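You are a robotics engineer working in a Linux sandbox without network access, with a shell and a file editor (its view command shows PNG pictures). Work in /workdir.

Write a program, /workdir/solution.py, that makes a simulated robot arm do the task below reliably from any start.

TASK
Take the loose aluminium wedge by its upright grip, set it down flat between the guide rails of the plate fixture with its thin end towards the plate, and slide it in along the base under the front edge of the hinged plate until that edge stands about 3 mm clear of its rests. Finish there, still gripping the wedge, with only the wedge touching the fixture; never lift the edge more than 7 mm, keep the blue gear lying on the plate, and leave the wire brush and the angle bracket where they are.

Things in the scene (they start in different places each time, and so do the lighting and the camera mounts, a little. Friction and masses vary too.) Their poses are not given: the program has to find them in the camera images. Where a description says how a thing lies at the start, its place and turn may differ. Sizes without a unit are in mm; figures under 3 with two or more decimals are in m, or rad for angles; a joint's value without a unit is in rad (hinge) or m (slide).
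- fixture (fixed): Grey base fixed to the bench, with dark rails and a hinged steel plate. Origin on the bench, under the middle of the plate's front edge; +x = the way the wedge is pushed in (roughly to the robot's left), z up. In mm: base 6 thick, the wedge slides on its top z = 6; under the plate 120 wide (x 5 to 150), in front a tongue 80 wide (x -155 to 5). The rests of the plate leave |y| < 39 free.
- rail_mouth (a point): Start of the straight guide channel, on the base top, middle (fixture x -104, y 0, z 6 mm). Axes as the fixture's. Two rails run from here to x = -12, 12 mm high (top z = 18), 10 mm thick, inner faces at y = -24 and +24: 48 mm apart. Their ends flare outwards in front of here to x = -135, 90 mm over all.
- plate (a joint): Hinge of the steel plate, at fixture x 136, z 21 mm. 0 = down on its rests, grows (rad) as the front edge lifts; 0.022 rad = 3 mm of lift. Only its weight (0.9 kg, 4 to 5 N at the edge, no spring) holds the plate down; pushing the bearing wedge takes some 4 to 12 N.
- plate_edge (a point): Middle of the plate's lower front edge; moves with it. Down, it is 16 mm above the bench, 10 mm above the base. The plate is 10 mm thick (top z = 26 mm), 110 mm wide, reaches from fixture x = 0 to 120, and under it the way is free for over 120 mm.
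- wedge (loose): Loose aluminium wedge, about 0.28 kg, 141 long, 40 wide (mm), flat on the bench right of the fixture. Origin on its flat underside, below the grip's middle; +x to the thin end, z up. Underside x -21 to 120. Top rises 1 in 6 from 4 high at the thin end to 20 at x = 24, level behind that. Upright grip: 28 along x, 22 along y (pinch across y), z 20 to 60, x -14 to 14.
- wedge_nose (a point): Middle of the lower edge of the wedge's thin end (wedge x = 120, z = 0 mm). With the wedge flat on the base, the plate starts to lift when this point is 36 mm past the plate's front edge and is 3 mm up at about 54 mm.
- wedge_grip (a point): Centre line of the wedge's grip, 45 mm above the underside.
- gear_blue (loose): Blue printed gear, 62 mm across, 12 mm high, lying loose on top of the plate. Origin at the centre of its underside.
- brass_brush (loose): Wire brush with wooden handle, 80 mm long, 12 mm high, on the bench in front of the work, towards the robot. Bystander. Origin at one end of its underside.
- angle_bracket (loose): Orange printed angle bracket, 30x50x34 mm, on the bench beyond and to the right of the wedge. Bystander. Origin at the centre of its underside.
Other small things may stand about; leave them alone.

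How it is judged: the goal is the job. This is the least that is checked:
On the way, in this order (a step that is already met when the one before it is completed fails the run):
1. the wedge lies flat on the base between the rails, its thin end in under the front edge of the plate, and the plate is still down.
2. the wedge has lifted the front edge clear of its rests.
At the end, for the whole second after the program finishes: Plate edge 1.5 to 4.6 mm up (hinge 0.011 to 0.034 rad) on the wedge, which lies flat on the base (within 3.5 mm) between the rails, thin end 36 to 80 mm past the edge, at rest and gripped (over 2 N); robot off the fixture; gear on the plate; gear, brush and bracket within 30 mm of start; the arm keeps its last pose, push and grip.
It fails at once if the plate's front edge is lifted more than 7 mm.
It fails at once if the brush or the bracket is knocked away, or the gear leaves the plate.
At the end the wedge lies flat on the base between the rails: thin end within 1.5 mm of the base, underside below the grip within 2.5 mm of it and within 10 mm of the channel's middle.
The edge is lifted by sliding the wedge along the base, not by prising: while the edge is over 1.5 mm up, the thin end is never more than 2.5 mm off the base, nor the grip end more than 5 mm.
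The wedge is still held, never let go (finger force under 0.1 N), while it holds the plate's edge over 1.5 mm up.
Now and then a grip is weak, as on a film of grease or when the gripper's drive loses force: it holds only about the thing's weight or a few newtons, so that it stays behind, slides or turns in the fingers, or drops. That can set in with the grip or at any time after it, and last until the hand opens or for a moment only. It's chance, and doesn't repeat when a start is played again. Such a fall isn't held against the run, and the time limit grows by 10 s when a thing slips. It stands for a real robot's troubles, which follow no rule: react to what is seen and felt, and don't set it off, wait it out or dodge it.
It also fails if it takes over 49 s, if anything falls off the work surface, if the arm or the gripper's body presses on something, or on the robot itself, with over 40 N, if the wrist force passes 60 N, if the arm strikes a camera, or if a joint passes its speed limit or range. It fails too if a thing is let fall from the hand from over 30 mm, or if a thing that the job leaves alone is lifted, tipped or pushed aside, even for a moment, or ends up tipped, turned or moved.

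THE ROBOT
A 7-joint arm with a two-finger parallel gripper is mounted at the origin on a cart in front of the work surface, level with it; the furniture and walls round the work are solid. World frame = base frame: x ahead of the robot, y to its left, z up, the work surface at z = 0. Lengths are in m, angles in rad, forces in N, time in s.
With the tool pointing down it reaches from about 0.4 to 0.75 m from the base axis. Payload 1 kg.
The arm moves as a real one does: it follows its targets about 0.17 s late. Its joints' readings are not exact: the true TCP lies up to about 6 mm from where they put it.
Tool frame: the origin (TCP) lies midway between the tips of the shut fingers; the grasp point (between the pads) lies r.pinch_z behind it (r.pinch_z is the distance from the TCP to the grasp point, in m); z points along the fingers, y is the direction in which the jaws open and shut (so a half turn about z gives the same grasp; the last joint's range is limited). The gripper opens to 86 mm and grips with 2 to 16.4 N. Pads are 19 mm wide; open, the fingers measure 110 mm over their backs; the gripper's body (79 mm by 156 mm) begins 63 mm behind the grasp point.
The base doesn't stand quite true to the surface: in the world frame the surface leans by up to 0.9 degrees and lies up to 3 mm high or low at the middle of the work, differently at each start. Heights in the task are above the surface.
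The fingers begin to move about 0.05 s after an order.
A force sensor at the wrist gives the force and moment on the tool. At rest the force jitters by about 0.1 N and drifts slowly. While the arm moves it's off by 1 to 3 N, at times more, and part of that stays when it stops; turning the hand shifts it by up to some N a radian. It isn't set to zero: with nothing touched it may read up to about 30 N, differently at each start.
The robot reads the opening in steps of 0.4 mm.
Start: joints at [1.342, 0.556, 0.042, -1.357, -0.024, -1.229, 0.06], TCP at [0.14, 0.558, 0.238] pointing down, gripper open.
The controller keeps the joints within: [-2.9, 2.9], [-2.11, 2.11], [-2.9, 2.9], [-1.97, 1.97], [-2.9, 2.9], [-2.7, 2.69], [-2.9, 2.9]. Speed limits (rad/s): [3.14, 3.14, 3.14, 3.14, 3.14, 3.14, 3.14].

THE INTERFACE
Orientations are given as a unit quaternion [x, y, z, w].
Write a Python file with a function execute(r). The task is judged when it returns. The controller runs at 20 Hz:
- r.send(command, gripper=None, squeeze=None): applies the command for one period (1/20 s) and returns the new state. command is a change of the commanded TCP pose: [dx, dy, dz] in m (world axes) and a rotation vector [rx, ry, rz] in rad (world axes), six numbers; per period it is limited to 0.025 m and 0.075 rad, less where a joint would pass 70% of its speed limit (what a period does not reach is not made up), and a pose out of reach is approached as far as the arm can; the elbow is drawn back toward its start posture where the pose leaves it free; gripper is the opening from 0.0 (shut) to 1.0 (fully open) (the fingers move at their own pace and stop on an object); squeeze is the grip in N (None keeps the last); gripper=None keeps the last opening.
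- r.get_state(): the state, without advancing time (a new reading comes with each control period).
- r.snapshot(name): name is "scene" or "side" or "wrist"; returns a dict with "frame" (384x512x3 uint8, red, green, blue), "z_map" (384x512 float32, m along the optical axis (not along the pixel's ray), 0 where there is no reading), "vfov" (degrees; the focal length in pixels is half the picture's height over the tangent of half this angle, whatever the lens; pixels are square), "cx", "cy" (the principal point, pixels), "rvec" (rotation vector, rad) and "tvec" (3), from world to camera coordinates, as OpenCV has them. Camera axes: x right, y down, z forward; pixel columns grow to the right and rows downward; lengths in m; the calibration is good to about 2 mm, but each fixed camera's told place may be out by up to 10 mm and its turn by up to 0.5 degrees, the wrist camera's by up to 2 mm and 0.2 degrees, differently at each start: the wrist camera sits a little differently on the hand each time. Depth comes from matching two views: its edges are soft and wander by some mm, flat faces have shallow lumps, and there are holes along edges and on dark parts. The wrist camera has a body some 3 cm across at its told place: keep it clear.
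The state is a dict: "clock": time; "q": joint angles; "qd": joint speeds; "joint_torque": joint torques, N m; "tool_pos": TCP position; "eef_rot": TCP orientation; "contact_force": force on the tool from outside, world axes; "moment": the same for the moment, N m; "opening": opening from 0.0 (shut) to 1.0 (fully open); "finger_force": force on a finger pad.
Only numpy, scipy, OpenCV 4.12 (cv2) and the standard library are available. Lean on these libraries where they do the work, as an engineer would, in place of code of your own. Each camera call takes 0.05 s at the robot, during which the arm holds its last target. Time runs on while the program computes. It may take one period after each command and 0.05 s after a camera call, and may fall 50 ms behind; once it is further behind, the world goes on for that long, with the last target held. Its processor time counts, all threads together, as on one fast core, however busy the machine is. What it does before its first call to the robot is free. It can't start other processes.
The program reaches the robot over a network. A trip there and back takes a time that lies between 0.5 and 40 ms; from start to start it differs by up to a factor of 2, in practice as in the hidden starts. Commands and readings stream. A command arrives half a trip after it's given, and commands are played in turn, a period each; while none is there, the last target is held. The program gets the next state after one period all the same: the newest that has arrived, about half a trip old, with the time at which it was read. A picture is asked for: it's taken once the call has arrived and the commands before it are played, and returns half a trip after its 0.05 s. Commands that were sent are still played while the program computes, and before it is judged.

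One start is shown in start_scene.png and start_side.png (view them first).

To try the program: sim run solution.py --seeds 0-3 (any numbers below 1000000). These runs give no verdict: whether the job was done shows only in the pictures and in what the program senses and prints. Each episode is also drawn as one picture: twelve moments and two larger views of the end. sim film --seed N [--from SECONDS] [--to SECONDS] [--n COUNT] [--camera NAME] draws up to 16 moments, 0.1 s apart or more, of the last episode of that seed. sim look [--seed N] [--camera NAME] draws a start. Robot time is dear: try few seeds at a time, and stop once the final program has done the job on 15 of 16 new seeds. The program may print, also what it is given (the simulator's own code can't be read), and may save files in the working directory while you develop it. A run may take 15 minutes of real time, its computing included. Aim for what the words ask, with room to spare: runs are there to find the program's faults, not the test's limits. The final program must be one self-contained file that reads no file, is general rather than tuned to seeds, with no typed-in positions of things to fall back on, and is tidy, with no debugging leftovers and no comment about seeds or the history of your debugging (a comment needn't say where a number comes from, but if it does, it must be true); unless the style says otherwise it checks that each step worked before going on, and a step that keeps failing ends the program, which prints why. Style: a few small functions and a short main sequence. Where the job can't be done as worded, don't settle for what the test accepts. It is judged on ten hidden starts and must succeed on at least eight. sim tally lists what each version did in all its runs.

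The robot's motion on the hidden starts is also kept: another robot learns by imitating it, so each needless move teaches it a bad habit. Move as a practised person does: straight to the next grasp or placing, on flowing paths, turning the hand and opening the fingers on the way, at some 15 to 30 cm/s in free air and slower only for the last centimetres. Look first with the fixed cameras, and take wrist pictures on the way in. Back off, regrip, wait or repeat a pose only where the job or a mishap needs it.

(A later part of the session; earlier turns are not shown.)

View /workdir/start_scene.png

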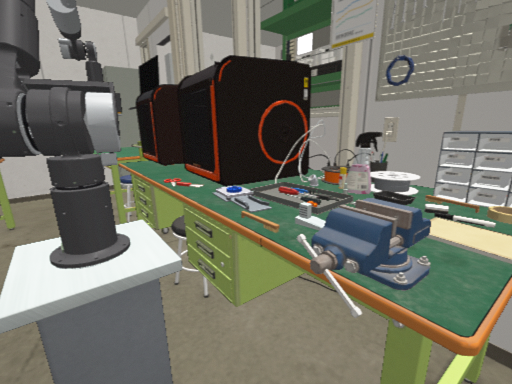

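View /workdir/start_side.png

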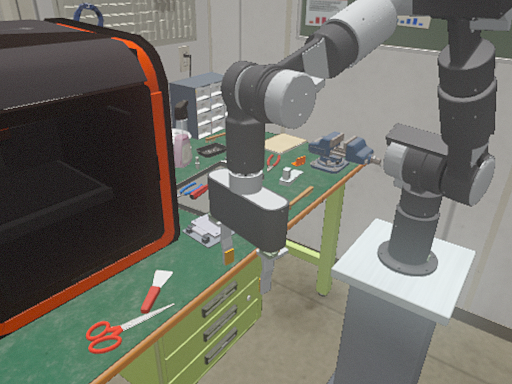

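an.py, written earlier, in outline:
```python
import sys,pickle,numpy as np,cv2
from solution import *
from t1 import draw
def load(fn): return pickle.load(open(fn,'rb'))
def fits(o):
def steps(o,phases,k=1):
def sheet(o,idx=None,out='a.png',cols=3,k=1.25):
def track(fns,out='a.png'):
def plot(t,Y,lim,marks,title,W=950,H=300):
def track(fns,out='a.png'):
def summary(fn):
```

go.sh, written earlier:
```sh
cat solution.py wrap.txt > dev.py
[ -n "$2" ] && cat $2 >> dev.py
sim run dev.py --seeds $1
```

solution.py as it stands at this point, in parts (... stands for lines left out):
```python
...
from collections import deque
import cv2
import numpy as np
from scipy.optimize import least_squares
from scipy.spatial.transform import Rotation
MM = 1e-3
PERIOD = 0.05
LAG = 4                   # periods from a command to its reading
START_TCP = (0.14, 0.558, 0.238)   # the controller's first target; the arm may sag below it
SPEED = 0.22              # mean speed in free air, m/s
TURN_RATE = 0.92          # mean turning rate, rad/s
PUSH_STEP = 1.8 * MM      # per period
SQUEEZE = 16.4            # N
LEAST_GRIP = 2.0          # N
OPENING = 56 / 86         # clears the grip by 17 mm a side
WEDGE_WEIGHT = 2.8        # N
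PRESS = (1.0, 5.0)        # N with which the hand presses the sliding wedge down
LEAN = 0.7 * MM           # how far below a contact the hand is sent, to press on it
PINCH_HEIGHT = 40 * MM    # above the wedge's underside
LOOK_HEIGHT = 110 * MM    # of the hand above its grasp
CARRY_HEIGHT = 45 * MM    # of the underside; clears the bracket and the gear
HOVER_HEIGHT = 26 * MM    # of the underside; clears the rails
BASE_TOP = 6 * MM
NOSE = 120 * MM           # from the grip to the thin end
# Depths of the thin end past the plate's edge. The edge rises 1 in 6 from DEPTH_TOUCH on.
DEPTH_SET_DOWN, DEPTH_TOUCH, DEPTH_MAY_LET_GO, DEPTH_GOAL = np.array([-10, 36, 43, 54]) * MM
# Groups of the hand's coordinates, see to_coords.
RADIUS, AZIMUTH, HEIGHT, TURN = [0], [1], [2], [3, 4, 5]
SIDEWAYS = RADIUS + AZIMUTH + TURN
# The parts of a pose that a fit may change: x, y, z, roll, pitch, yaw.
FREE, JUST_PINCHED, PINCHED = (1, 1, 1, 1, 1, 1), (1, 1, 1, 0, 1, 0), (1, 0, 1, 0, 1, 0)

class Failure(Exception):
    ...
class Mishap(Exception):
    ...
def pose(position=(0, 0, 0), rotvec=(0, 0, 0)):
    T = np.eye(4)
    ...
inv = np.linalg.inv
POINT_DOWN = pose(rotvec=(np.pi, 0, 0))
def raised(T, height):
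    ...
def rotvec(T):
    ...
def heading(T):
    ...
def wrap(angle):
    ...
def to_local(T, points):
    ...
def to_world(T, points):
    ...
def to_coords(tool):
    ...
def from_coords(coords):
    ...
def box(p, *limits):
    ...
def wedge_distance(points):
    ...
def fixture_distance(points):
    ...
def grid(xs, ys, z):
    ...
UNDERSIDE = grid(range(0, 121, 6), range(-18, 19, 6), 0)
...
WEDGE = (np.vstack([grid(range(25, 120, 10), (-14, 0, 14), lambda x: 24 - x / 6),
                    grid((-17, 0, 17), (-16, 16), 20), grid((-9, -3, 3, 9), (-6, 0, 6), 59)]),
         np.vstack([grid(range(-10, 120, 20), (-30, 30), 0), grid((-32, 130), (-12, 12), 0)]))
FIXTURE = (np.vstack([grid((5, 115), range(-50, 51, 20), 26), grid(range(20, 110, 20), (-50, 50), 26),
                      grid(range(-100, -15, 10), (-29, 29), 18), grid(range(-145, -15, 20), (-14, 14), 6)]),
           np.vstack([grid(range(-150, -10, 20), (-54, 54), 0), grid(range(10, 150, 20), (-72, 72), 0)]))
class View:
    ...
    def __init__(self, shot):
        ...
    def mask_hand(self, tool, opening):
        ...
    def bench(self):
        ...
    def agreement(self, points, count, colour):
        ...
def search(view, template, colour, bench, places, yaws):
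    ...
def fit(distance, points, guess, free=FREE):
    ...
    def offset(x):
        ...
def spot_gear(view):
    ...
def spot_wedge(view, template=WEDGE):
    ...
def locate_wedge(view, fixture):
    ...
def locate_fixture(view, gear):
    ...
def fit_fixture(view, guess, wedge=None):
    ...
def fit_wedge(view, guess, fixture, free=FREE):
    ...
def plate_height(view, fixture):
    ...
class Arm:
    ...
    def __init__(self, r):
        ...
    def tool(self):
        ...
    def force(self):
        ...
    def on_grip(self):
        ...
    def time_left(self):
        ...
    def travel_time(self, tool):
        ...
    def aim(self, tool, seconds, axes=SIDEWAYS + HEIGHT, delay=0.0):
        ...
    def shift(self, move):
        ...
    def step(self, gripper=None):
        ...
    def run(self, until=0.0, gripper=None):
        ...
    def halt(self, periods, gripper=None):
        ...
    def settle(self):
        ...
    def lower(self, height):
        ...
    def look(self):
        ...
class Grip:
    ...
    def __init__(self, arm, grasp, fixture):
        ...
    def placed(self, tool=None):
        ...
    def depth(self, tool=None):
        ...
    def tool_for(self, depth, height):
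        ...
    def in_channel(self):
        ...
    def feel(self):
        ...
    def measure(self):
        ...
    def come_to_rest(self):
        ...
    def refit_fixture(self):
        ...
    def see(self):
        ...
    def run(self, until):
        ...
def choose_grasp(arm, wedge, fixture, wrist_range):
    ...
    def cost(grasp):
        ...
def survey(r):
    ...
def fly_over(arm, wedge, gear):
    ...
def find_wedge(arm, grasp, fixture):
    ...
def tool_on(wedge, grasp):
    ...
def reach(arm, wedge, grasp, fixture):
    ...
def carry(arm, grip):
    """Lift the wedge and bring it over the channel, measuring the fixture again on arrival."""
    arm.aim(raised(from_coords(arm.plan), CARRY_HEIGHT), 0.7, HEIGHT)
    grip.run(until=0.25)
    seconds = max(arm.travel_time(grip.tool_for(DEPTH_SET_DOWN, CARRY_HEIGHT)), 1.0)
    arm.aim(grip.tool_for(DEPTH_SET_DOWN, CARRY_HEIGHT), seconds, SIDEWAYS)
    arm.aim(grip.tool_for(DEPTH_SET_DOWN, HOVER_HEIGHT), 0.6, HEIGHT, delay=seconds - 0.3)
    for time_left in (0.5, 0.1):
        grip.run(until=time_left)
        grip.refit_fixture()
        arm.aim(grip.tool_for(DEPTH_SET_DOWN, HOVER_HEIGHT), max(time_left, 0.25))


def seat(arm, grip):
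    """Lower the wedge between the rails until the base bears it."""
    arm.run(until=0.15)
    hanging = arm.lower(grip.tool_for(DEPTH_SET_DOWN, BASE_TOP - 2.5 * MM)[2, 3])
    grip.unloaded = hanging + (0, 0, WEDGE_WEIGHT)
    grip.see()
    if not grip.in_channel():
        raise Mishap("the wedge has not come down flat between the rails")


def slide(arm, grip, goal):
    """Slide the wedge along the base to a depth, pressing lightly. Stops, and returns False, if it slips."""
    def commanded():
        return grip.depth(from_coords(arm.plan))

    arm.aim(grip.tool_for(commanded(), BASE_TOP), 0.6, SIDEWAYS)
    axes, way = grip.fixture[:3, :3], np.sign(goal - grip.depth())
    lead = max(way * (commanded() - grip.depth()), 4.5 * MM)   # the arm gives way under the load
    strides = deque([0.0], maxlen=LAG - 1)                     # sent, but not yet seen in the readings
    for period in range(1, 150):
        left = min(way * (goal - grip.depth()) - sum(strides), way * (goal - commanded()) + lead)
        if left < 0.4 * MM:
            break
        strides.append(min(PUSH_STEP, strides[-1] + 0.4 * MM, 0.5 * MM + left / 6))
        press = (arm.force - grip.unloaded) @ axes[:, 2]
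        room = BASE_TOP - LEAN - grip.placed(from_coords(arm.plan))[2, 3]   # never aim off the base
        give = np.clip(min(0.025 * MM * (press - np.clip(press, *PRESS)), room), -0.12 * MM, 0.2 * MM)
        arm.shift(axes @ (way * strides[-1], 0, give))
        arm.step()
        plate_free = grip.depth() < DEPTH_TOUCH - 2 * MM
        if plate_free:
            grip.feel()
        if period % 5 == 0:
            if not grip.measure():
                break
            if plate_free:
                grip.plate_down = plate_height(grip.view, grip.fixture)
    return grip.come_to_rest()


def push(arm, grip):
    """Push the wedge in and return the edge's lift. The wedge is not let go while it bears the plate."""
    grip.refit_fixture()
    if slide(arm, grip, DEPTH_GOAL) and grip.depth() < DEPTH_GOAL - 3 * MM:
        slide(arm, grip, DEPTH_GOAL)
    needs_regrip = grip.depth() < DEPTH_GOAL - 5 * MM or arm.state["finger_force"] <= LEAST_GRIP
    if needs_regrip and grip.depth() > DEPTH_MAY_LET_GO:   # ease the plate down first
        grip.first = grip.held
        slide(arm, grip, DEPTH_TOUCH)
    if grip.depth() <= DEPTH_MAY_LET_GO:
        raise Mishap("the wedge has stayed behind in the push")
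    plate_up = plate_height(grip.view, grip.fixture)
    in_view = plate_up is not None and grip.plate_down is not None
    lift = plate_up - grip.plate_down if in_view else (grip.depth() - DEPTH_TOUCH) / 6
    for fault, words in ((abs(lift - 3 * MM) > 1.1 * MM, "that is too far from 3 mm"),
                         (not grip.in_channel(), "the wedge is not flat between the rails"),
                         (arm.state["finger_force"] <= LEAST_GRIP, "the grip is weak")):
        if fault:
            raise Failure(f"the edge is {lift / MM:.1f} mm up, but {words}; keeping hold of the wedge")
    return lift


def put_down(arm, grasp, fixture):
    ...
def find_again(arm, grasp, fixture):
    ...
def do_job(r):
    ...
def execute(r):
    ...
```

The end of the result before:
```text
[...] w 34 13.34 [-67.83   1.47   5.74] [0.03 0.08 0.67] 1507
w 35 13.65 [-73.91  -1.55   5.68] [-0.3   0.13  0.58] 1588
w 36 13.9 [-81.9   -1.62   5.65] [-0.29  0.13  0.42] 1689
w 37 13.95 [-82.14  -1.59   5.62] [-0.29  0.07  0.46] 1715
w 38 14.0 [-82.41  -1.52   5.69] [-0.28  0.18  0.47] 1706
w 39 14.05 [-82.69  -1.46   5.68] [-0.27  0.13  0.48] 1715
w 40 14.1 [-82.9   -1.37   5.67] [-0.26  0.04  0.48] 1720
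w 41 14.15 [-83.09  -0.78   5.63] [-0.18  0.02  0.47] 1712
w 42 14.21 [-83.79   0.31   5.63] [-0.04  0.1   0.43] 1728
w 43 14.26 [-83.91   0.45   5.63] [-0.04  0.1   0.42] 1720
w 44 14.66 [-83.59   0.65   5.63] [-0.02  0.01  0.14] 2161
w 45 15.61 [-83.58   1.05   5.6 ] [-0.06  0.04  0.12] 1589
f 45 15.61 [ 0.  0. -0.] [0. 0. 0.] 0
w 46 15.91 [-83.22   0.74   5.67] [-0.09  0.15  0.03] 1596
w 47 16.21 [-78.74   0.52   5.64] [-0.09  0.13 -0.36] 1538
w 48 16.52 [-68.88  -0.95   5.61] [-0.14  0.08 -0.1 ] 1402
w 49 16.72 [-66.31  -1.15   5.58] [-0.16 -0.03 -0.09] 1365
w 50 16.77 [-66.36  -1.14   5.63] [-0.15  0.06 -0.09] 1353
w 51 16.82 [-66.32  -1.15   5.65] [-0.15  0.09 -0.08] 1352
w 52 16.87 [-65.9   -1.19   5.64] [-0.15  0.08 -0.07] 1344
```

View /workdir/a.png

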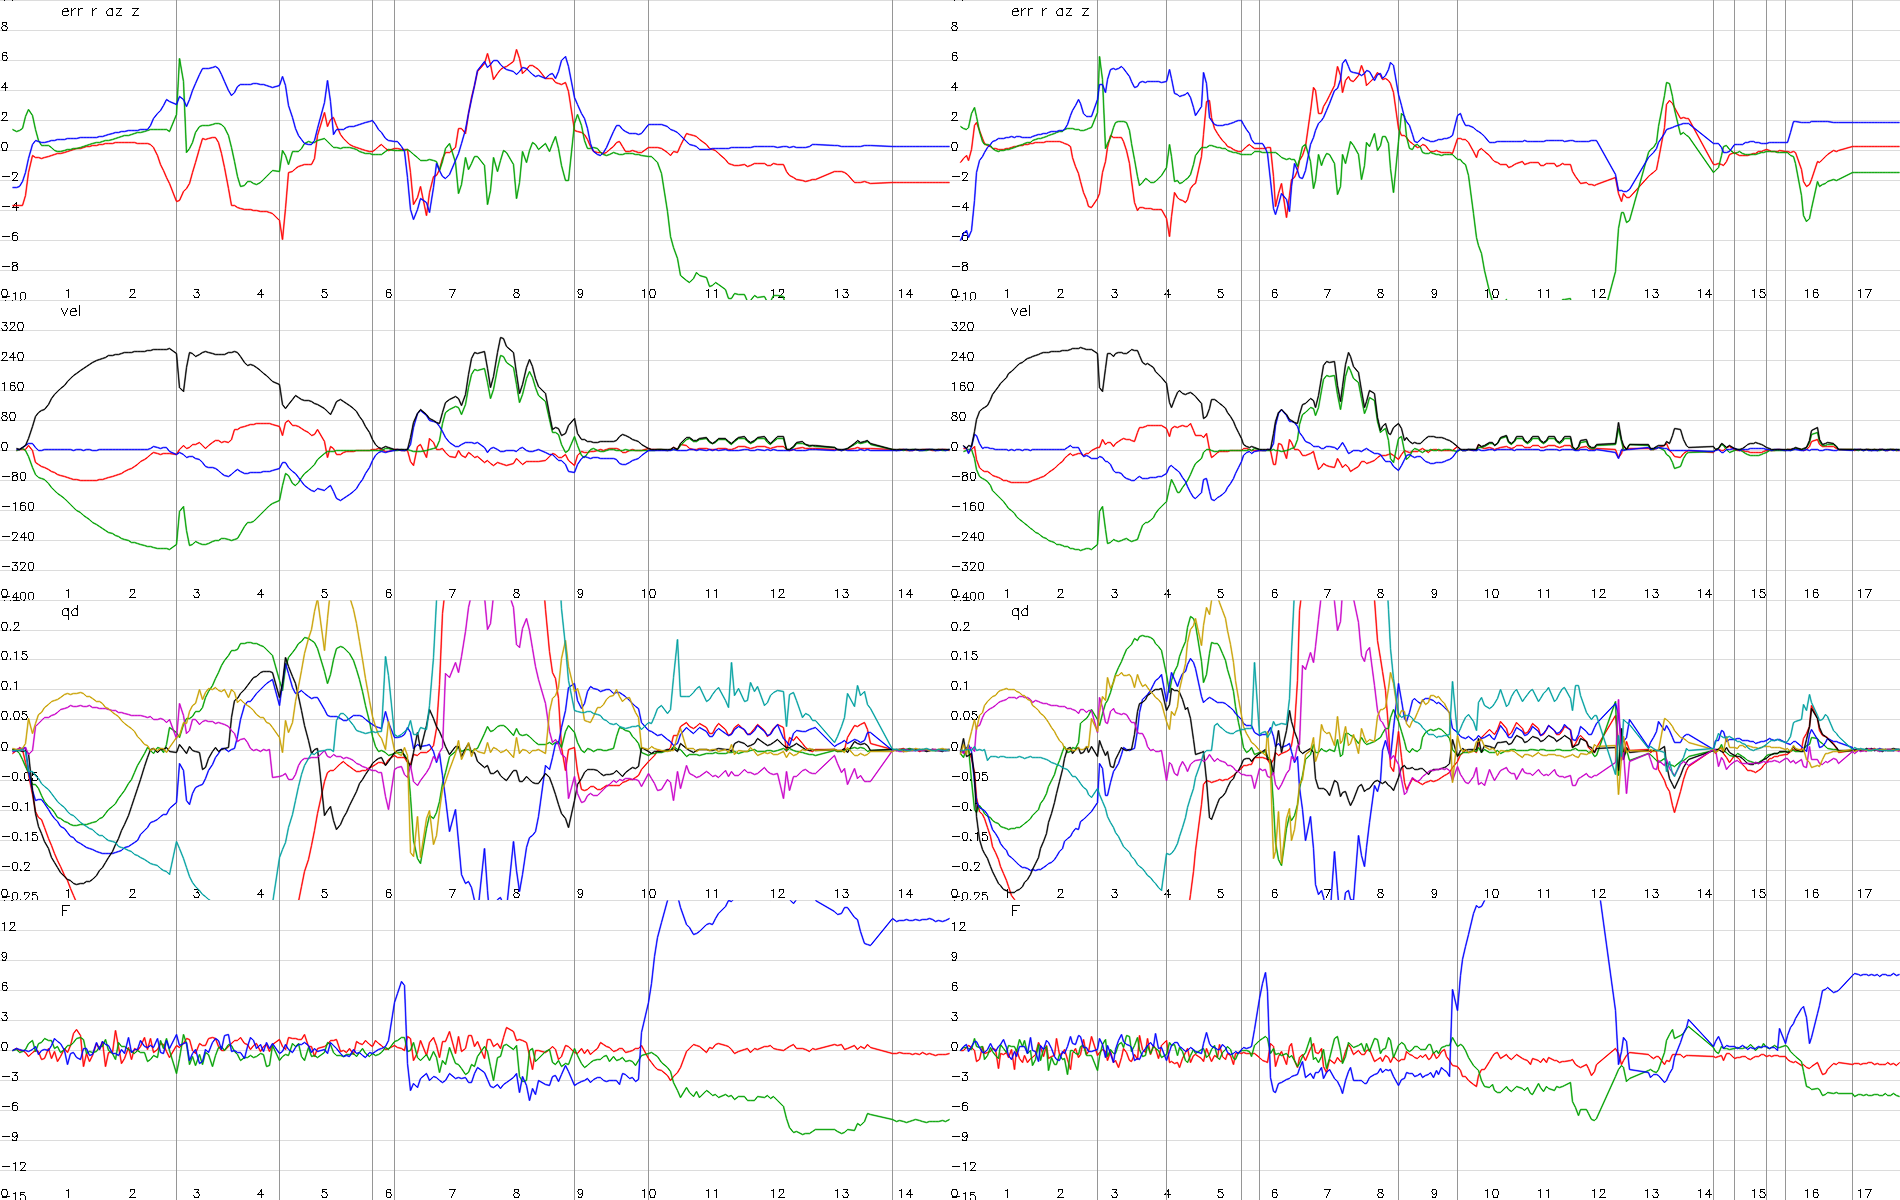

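```bash
cd /workdir; cp solution.py before_landing.txt; python3 - <<'E'
s=open('solution.py').read()
def rep(a,b,n=1):
    global s
    assert s.count(a)==n,(a,s.count(a))
    s=s.replace(a,b)
rep("DEPTH_SET_DOWN, DEPTH_TOUCH, DEPTH_MAY_LET_GO, DEPTH_GOAL = np.array([-10, 36, 43, 54]) * MM","DEPTH_HOVER, DEPTH_SET_DOWN, DEPTH_TOUCH, DEPTH_MAY_LET_GO, DEPTH_GOAL = np.array([-28, -4, 36, 43, 54]) * MM")
s=s.replace("DEPTH_SET_DOWN, CARRY","DEPTH_HOVER, CARRY").replace("DEPTH_SET_DOWN, HOVER","DEPTH_HOVER, HOVER")
rep('''    """Lower the wedge between the rails until the base bears it."""
    arm.run(until=0.15)
    hanging = arm.lower(grip.tool_for(DEPTH_SET_DOWN, BASE_TOP - 2.5 * MM)[2, 3])
''','''    """Lower the wedge between the rails until the base bears it; it lands already moving towards the plate."""
    arm.run(until=0.15)
    landed = grip.tool_for(DEPTH_SET_DOWN, BASE_TOP - 2.5 * MM)
    arm.aim(landed, 0.8, SIDEWAYS, delay=0.35)
    hanging = arm.lower(landed[2, 3])
''')
open('solution.py','w').write(s)
E
rm d/run*; bash go.sh 104-105; bash go.sh 108
python3 -c "
from an import *
import glob
f=sorted(glob.glob('d/run*'))
for x in f: summary(x); entry(x)
track(f[:2])"
```

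View /workdir/a.png

```text
seed 104: ran (14.82 s)
  peaks (forces smoothed over 0.04 s; joint_speed as a share of its limit): {'wrist_N': 20.85, 'joint_speed': 0.45}
  printed:
    Done: the plate's edge is 2.7 mm up.
    d/run_1799214895126.pkl
seed 105: ran (16.01 s)
  peaks (forces smoothed over 0.04 s; joint_speed as a share of its limit): {'wrist_N': 18.72, 'joint_speed': 0.49}
  printed:
    Done: the plate's edge is 2.9 mm up.
    d/run_1799214897392.pkl
seed 104 drawn, picture: /workdir/pics/film_37_104.png
seed 105 drawn, picture: /workdir/pics/film_37_105.png
2 run
seed 108: ran (14.85 s)
  peaks (forces smoothed over 0.04 s; joint_speed as a share of its limit): {'wrist_N': 7.6, 'joint_speed': 0.18}
  printed:
    Done: the plate's edge is 3.0 mm up.
    d/run_1799214915069.pkl
seed 108 drawn, picture: /workdir/pics/film_38_108.png
1 run
895126.pkl T13.4 w0 [ 502.74 -209.29] 168 F [499.95 185.13] 82 q4 -1.75 q7 1.78 end [-68.09  -2.55   5.66] [-0.18 -0.02 -0.23] Fz [ 5.45 18.   19.34] drift 0.05 cam 0.02 ff 16.4
   y grip/nose at rail height [-0.04 -0.53] seated [-0.12 -1.15]
897392.pkl T14.6 w0 [ 486.94 -260.54] -172 F [485.16 209.28] 91 q4 -1.72 q7 1.74 end [-66.67  -1.     5.48] [-0.07 -0.2  -0.38] Fz [ 5.48 15.71 17.3 ] drift 0.04 cam 0.03 ff 16.4
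   y grip/nose at rail height [-0.14 -0.65] seated [-1.28 -1.85]
915069.pkl T13.4 w0 [ 385.93 -249.43] -4 F [501.36 179.84] 86 q4 -1.88 q7 1.36 end [-66.69  -1.73   5.76] [-0.21 -0.01 -0.14] Fz [4.53 5.93 6.91] drift 0.04 cam 0.02 ff 16.4
   y grip/nose at rail height [0.73 1.85] seated [-0.94  0.23]
```

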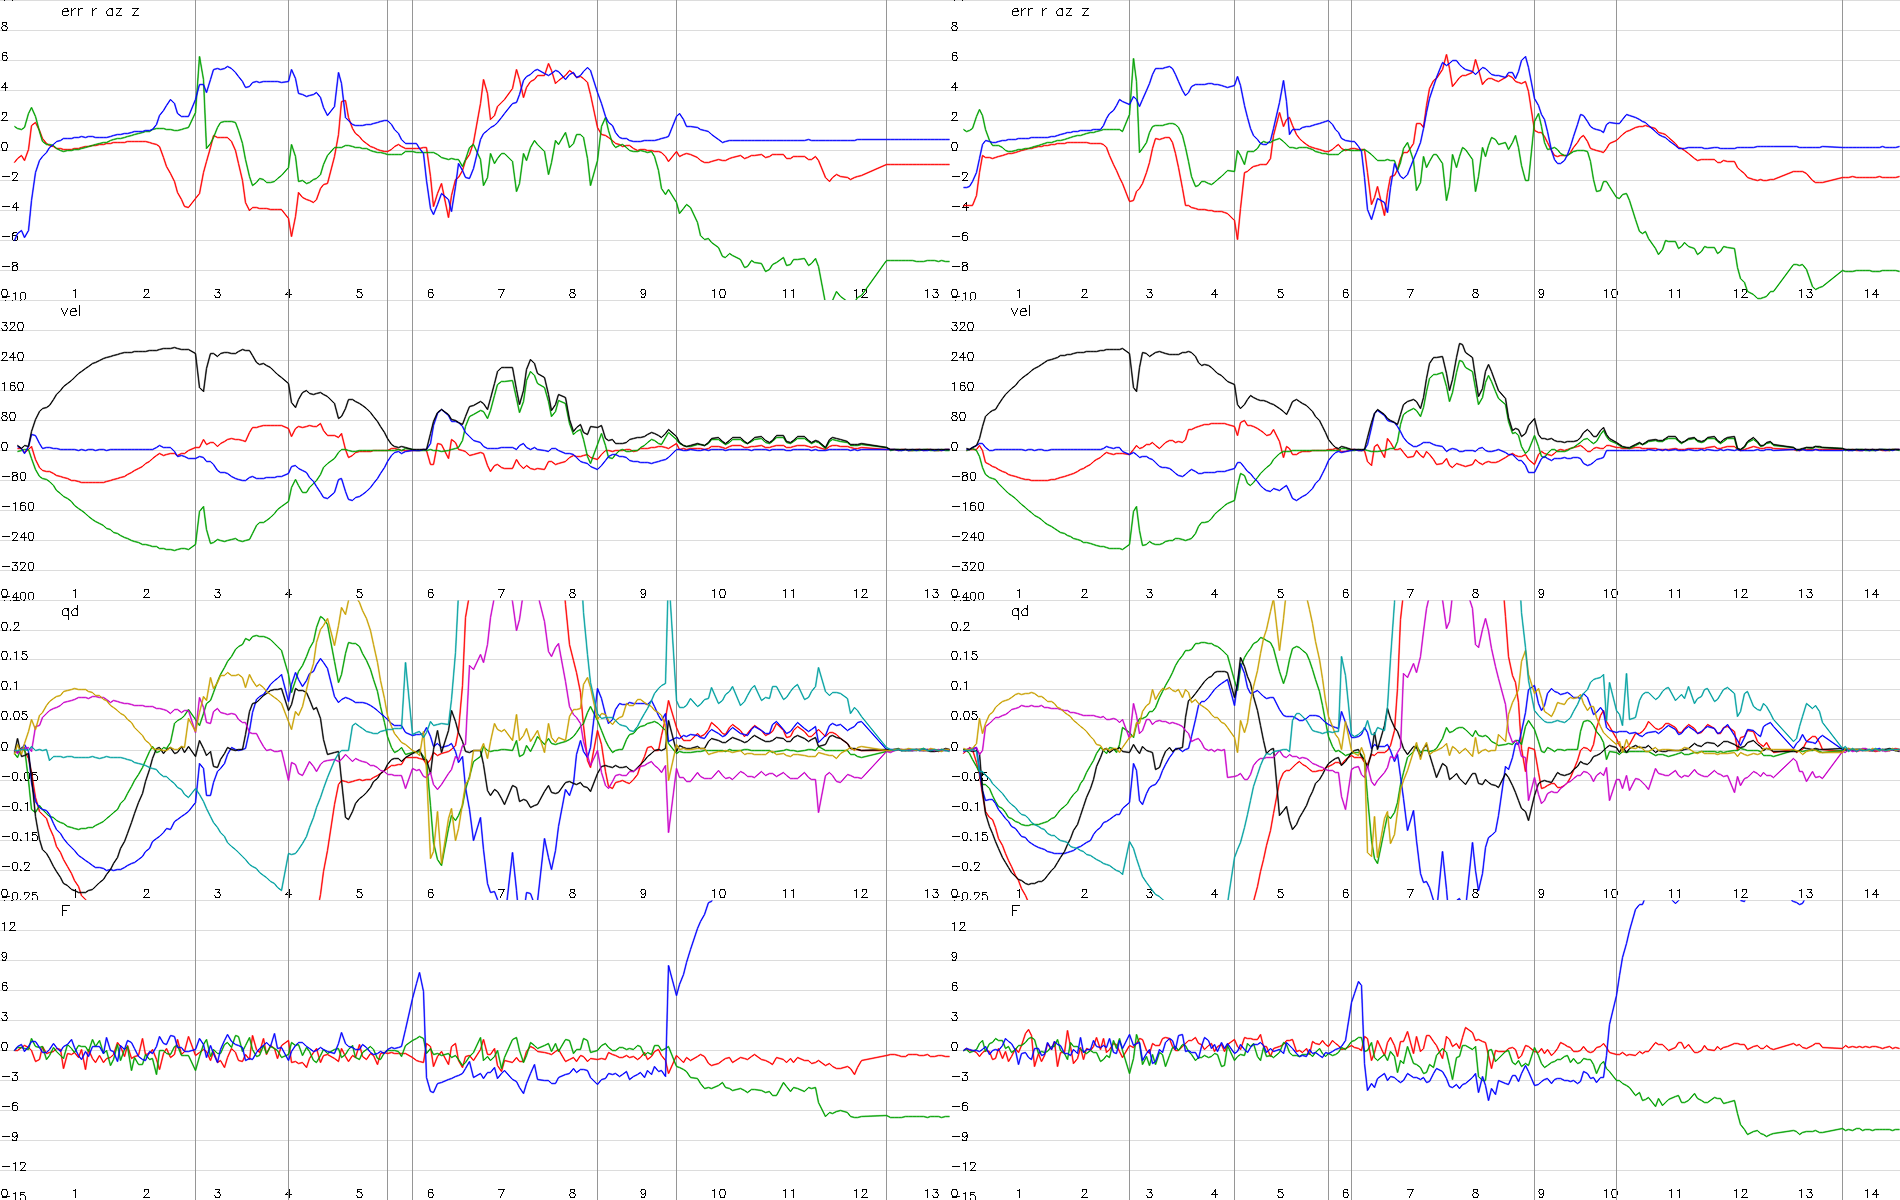

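```bash
cd /workdir; python3 - <<'E'
s=open('solution.py').read()
a="and grip.depth() < DEPTH_GOAL - 3 * MM:"
assert a in s
s=s.replace(a,"and abs(grip.depth() - DEPTH_GOAL) > 3 * MM:")
s=s.replace('''Stops, and returns False, if it slips."""''','''Stops, and returns False, if it slips."""''').replace("to a depth, pressing lightly.","to a depth, keeping it pressed down.")
s=s.replace("PRESS = (1.0, 5.0)        # N with which the hand presses the sliding wedge down","PRESS = (1.0, 5.0)        # N, the force aimed at to keep the sliding wedge down")
open('solution.py','w').write(s)
E
sim run solution.py --seeds 2000-2007
```

```text
seed 2000: ran (13.32 s)
  peaks (forces smoothed over 0.04 s; joint_speed as a share of its limit): {'wrist_N': 9.19, 'joint_speed': 0.22}
  printed:
    Done: the plate's edge is 2.9 mm up.
seed 2001: ran (14.13 s)
  peaks (forces smoothed over 0.04 s; joint_speed as a share of its limit): {'wrist_N': 8.08, 'joint_speed': 0.32}
  printed:
    Done: the plate's edge is 3.1 mm up.
seed 2002: ran (13.84 s)
  peaks (forces smoothed over 0.04 s; joint_speed as a share of its limit): {'wrist_N': 18.75, 'joint_speed': 0.52}
  printed:
    Done: the plate's edge is 2.8 mm up.
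seed 2003: ran (13.97 s)
  peaks (forces smoothed over 0.04 s; joint_speed as a share of its limit): {'wrist_N': 8.81, 'joint_speed': 0.18}
  printed:
    Done: the plate's edge is 3.1 mm up.
seed 2004: ran (14.58 s)
  peaks (forces smoothed over 0.04 s; joint_speed as a share of its limit): {'wrist_N': 14.92, 'joint_speed': 0.39}
  printed:
    Done: the plate's edge is 2.6 mm up.
seed 2005: ran (14.12 s)
  peaks (forces smoothed over 0.04 s; joint_speed as a share of its limit): {'wrist_N': 16.76, 'joint_speed': 0.44}
  printed:
    Done: the plate's edge is 2.7 mm up.
seed 2006: ran (15.33 s)
  peaks (forces smoothed over 0.04 s; joint_speed as a share of its limit): {'wrist_N': 16.93, 'joint_speed': 0.42}
  printed:
    Done: the plate's edge is 2.8 mm up.
seed 2007: ran (15.74 s)
  peaks (forces smoothed over 0.04 s; joint_speed as a share of its limit): {'wrist_N': 16.3, 'joint_speed': 0.4}
  printed:
    Done: the plate's edge is 2.5 mm up.
seed 2000 drawn, picture: /workdir/pics/film_46_2000.png
seed 2001 drawn, picture: /workdir/pics/film_46_2001.png
seed 2002 drawn, picture: /workdir/pics/film_46_2002.png
seed 2003 drawn, picture: /workdir/pics/film_46_2003.png
seed 2004 drawn, picture: /workdir/pics/film_46_2004.png
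seed 2005 drawn, picture: /workdir/pics/film_46_2005.png
seed 2006 drawn, picture: /workdir/pics/film_46_2006.png
seed 2007 drawn, picture: /workdir/pics/film_46_2007.png
8 run
```

```bash
cd /workdir; sim run solution.py --seeds 2008-2015 | grep -v drawn; sim tally | tail -8; python3 -c "
import cv2,glob,numpy as np
f=sorted(glob.glob('pics/film_*_20[01]?.png'),key=lambda x:x[-8:]); print(len(f))
t=[cv2.resize(cv2.imread(x)[675:,:600],(480,360)) for x in f]
cv2.imwrite('a.png',np.vstack([np.hstack(t[i:i+4]) for i in range(0,16,4)]))"
```

View /workdir/a.png

```text
seed 2008: ran (17.53 s)
  peaks (forces smoothed over 0.04 s; joint_speed as a share of its limit): {'wrist_N': 21.26, 'joint_speed': 0.42}
  printed:
    Gripping afresh: the wedge has slipped in the fingers.
    Done: the plate's edge is 2.8 mm up.
seed 2009: ran (13.22 s)
  peaks (forces smoothed over 0.04 s; joint_speed as a share of its limit): {'wrist_N': 11.69, 'joint_speed': 0.24}
  printed:
    Done: the plate's edge is 2.9 mm up.
seed 2010: ran (15.97 s)
  peaks (forces smoothed over 0.04 s; joint_speed as a share of its limit): {'wrist_N': 8.14, 'joint_speed': 0.3}
  printed:
    Gripping afresh: the wedge has slipped in the fingers.
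    Done: the plate's edge is 2.8 mm up.
seed 2011: ran (13.68 s)
  peaks (forces smoothed over 0.04 s; joint_speed as a share of its limit): {'wrist_N': 9.77, 'joint_speed': 0.3}
  printed:
    Done: the plate's edge is 2.6 mm up.
seed 2012: ran (12.27 s)
  peaks (forces smoothed over 0.04 s; joint_speed as a share of its limit): {'wrist_N': 9.42, 'joint_speed': 0.34}
  printed:
    Done: the plate's edge is 2.8 mm up.
seed 2013: ran (14.72 s)
  peaks (forces smoothed over 0.04 s; joint_speed as a share of its limit): {'wrist_N': 7.62, 'joint_speed': 0.42}
  printed:
    Done: the plate's edge is 3.2 mm up.
seed 2014: ran (12.98 s)
  peaks (forces smoothed over 0.04 s; joint_speed as a share of its limit): {'wrist_N': 9.61, 'joint_speed': 0.29}
  printed:
    Done: the plate's edge is 2.5 mm up.
seed 2015: ran (12.57 s)
  peaks (forces smoothed over 0.04 s; joint_speed as a share of its limit): {'wrist_N': 7.42, 'joint_speed': 0.19}
  printed:
    Done: the plate's edge is 2.7 mm up.
8 run
version 11, dev.py: 5 runs, on seeds 28,100-103; peak wrist force 16 N, highest fall 0 mm, largest shift of a thing to be left alone 2 mm
version 12, dev.py: 6 runs, on seeds 100,104-108; peak wrist force 22 N, highest fall 0 mm, largest shift of a thing to be left alone 2 mm
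version 13, dev.py: 1 runs, on seeds 105; peak wrist force 16 N, highest fall 0 mm, largest shift of a thing to be left alone 2 mm
version 14, dev.py: 1 runs, on seeds 104; peak wrist force 17 N, highest fall 0 mm, largest shift of a thing to be left alone 1 mm
version 15, dev.py: 1 runs, on seeds 105; peak wrist force 18 N, highest fall 0 mm, largest shift of a thing to be left alone 2 mm
version 16, dev.py: 1 runs, on seeds 104; peak wrist force 21 N, highest fall 0 mm, largest shift of a thing to be left alone 1 mm
version 17, dev.py: 3 runs, on seeds 104-105,108; peak wrist force 21 N, highest fall 0 mm, largest shift of a thing to be left alone 2 mm
version 18, solution.py as it stands: 16 runs, on seeds 2000-2015; peak wrist force 21 N, highest fall 0 mm, largest shift of a thing to be left alone 2 mm
16
```

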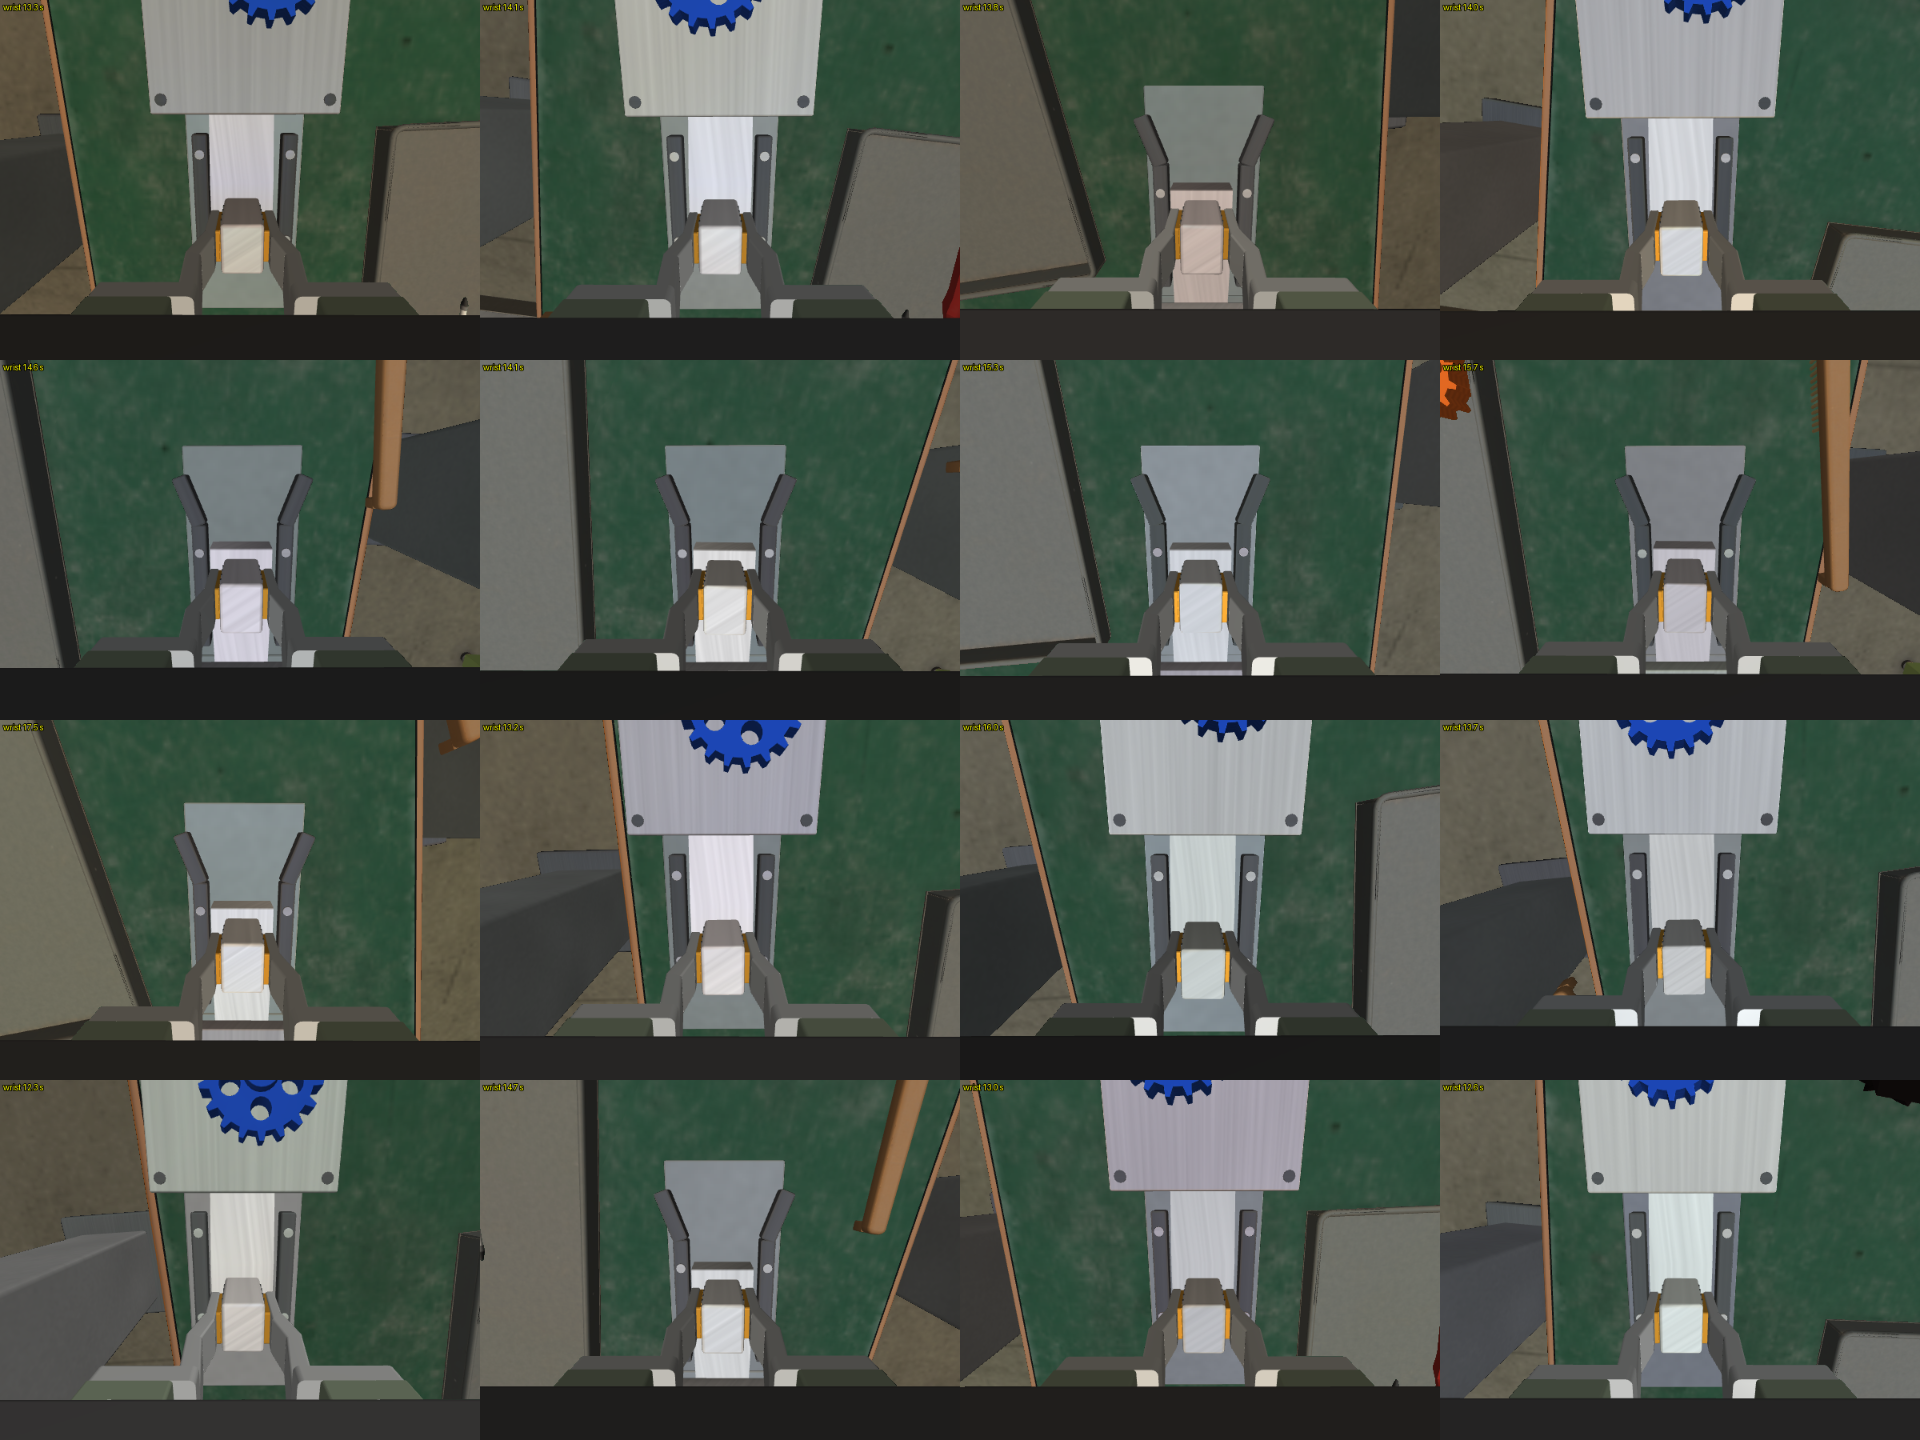

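```bash
cd /workdir; a=$(sim film --seed 2008 --from 5.5 --to 13 --n 12 --camera wrist | awk '{print $NF}'); b=$(sim film --seed 2010 --from 4.8 --to 11.5 --n 12 --camera wrist | awk '{print $NF}'); python3 -c "
import cv2,numpy as np
cv2.imwrite('a.png',np.vstack([cv2.imread('$a'),cv2.imread('$b')]))"; sim tally; mkdir -p dev; mv *.txt cap*.py v*.py t?.py top.py per.py an.py lim.py dev.py go.sh b.png c.png dev/; rm -rf d __pycache__; grep -n -i "seed\|debug\|open(" solution.py; ls
```

View /workdir/a.png

```text
versions 1-6: 15 runs
version 7, dev.py: 1 runs, on seeds 27; peak wrist force 11 N, highest fall 0 mm, largest shift of a thing to be left alone 1 mm
version 8, dev.py: 1 runs, on seeds 31; peak wrist force 14 N, highest fall 0 mm, largest shift of a thing to be left alone 1 mm
version 9, dev.py: 2 runs, on seeds 26,28; peak wrist force 18 N, highest fall 0 mm, largest shift of a thing to be left alone 2 mm
version 10, dev.py: 1 runs, on seeds 13; peak wrist force 10 N, highest fall 0 mm, largest shift of a thing to be left alone 2 mm
version 11, dev.py: 5 runs, on seeds 28,100-103; peak wrist force 16 N, highest fall 0 mm, largest shift of a thing to be left alone 2 mm
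version 12, dev.py: 6 runs, on seeds 100,104-108; peak wrist force 22 N, highest fall 0 mm, largest shift of a thing to be left alone 2 mm
version 13, dev.py: 1 runs, on seeds 105; peak wrist force 16 N, highest fall 0 mm, largest shift of a thing to be left alone 2 mm
version 14, dev.py: 1 runs, on seeds 104; peak wrist force 17 N, highest fall 0 mm, largest shift of a thing to be left alone 1 mm
version 15, dev.py: 1 runs, on seeds 105; peak wrist force 18 N, highest fall 0 mm, largest shift of a thing to be left alone 2 mm
version 16, dev.py: 1 runs, on seeds 104; peak wrist force 21 N, highest fall 0 mm, largest shift of a thing to be left alone 1 mm
version 17, dev.py: 3 runs, on seeds 104-105,108; peak wrist force 21 N, highest fall 0 mm, largest shift of a thing to be left alone 2 mm
version 18, solution.py as it stands: 16 runs, on seeds 2000-2015; peak wrist force 21 N, highest fall 0 mm, largest shift of a thing to be left alone 2 mm
a.png
dev
pics
solution.py
start_scene.png
start_side.png
```

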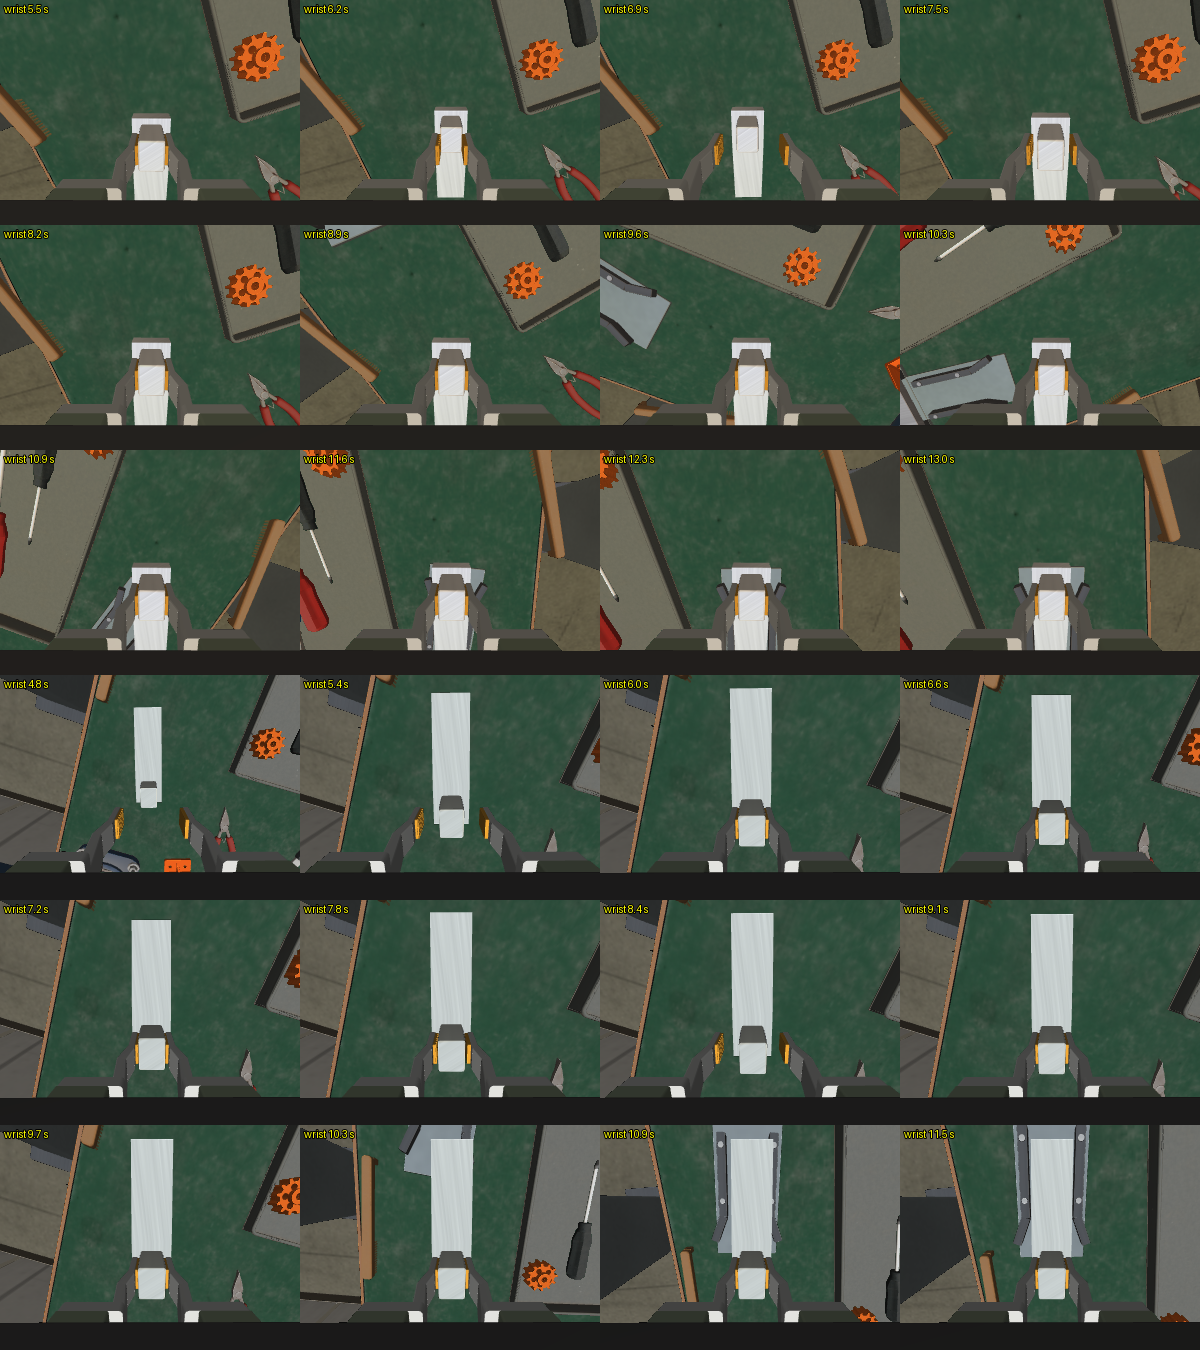

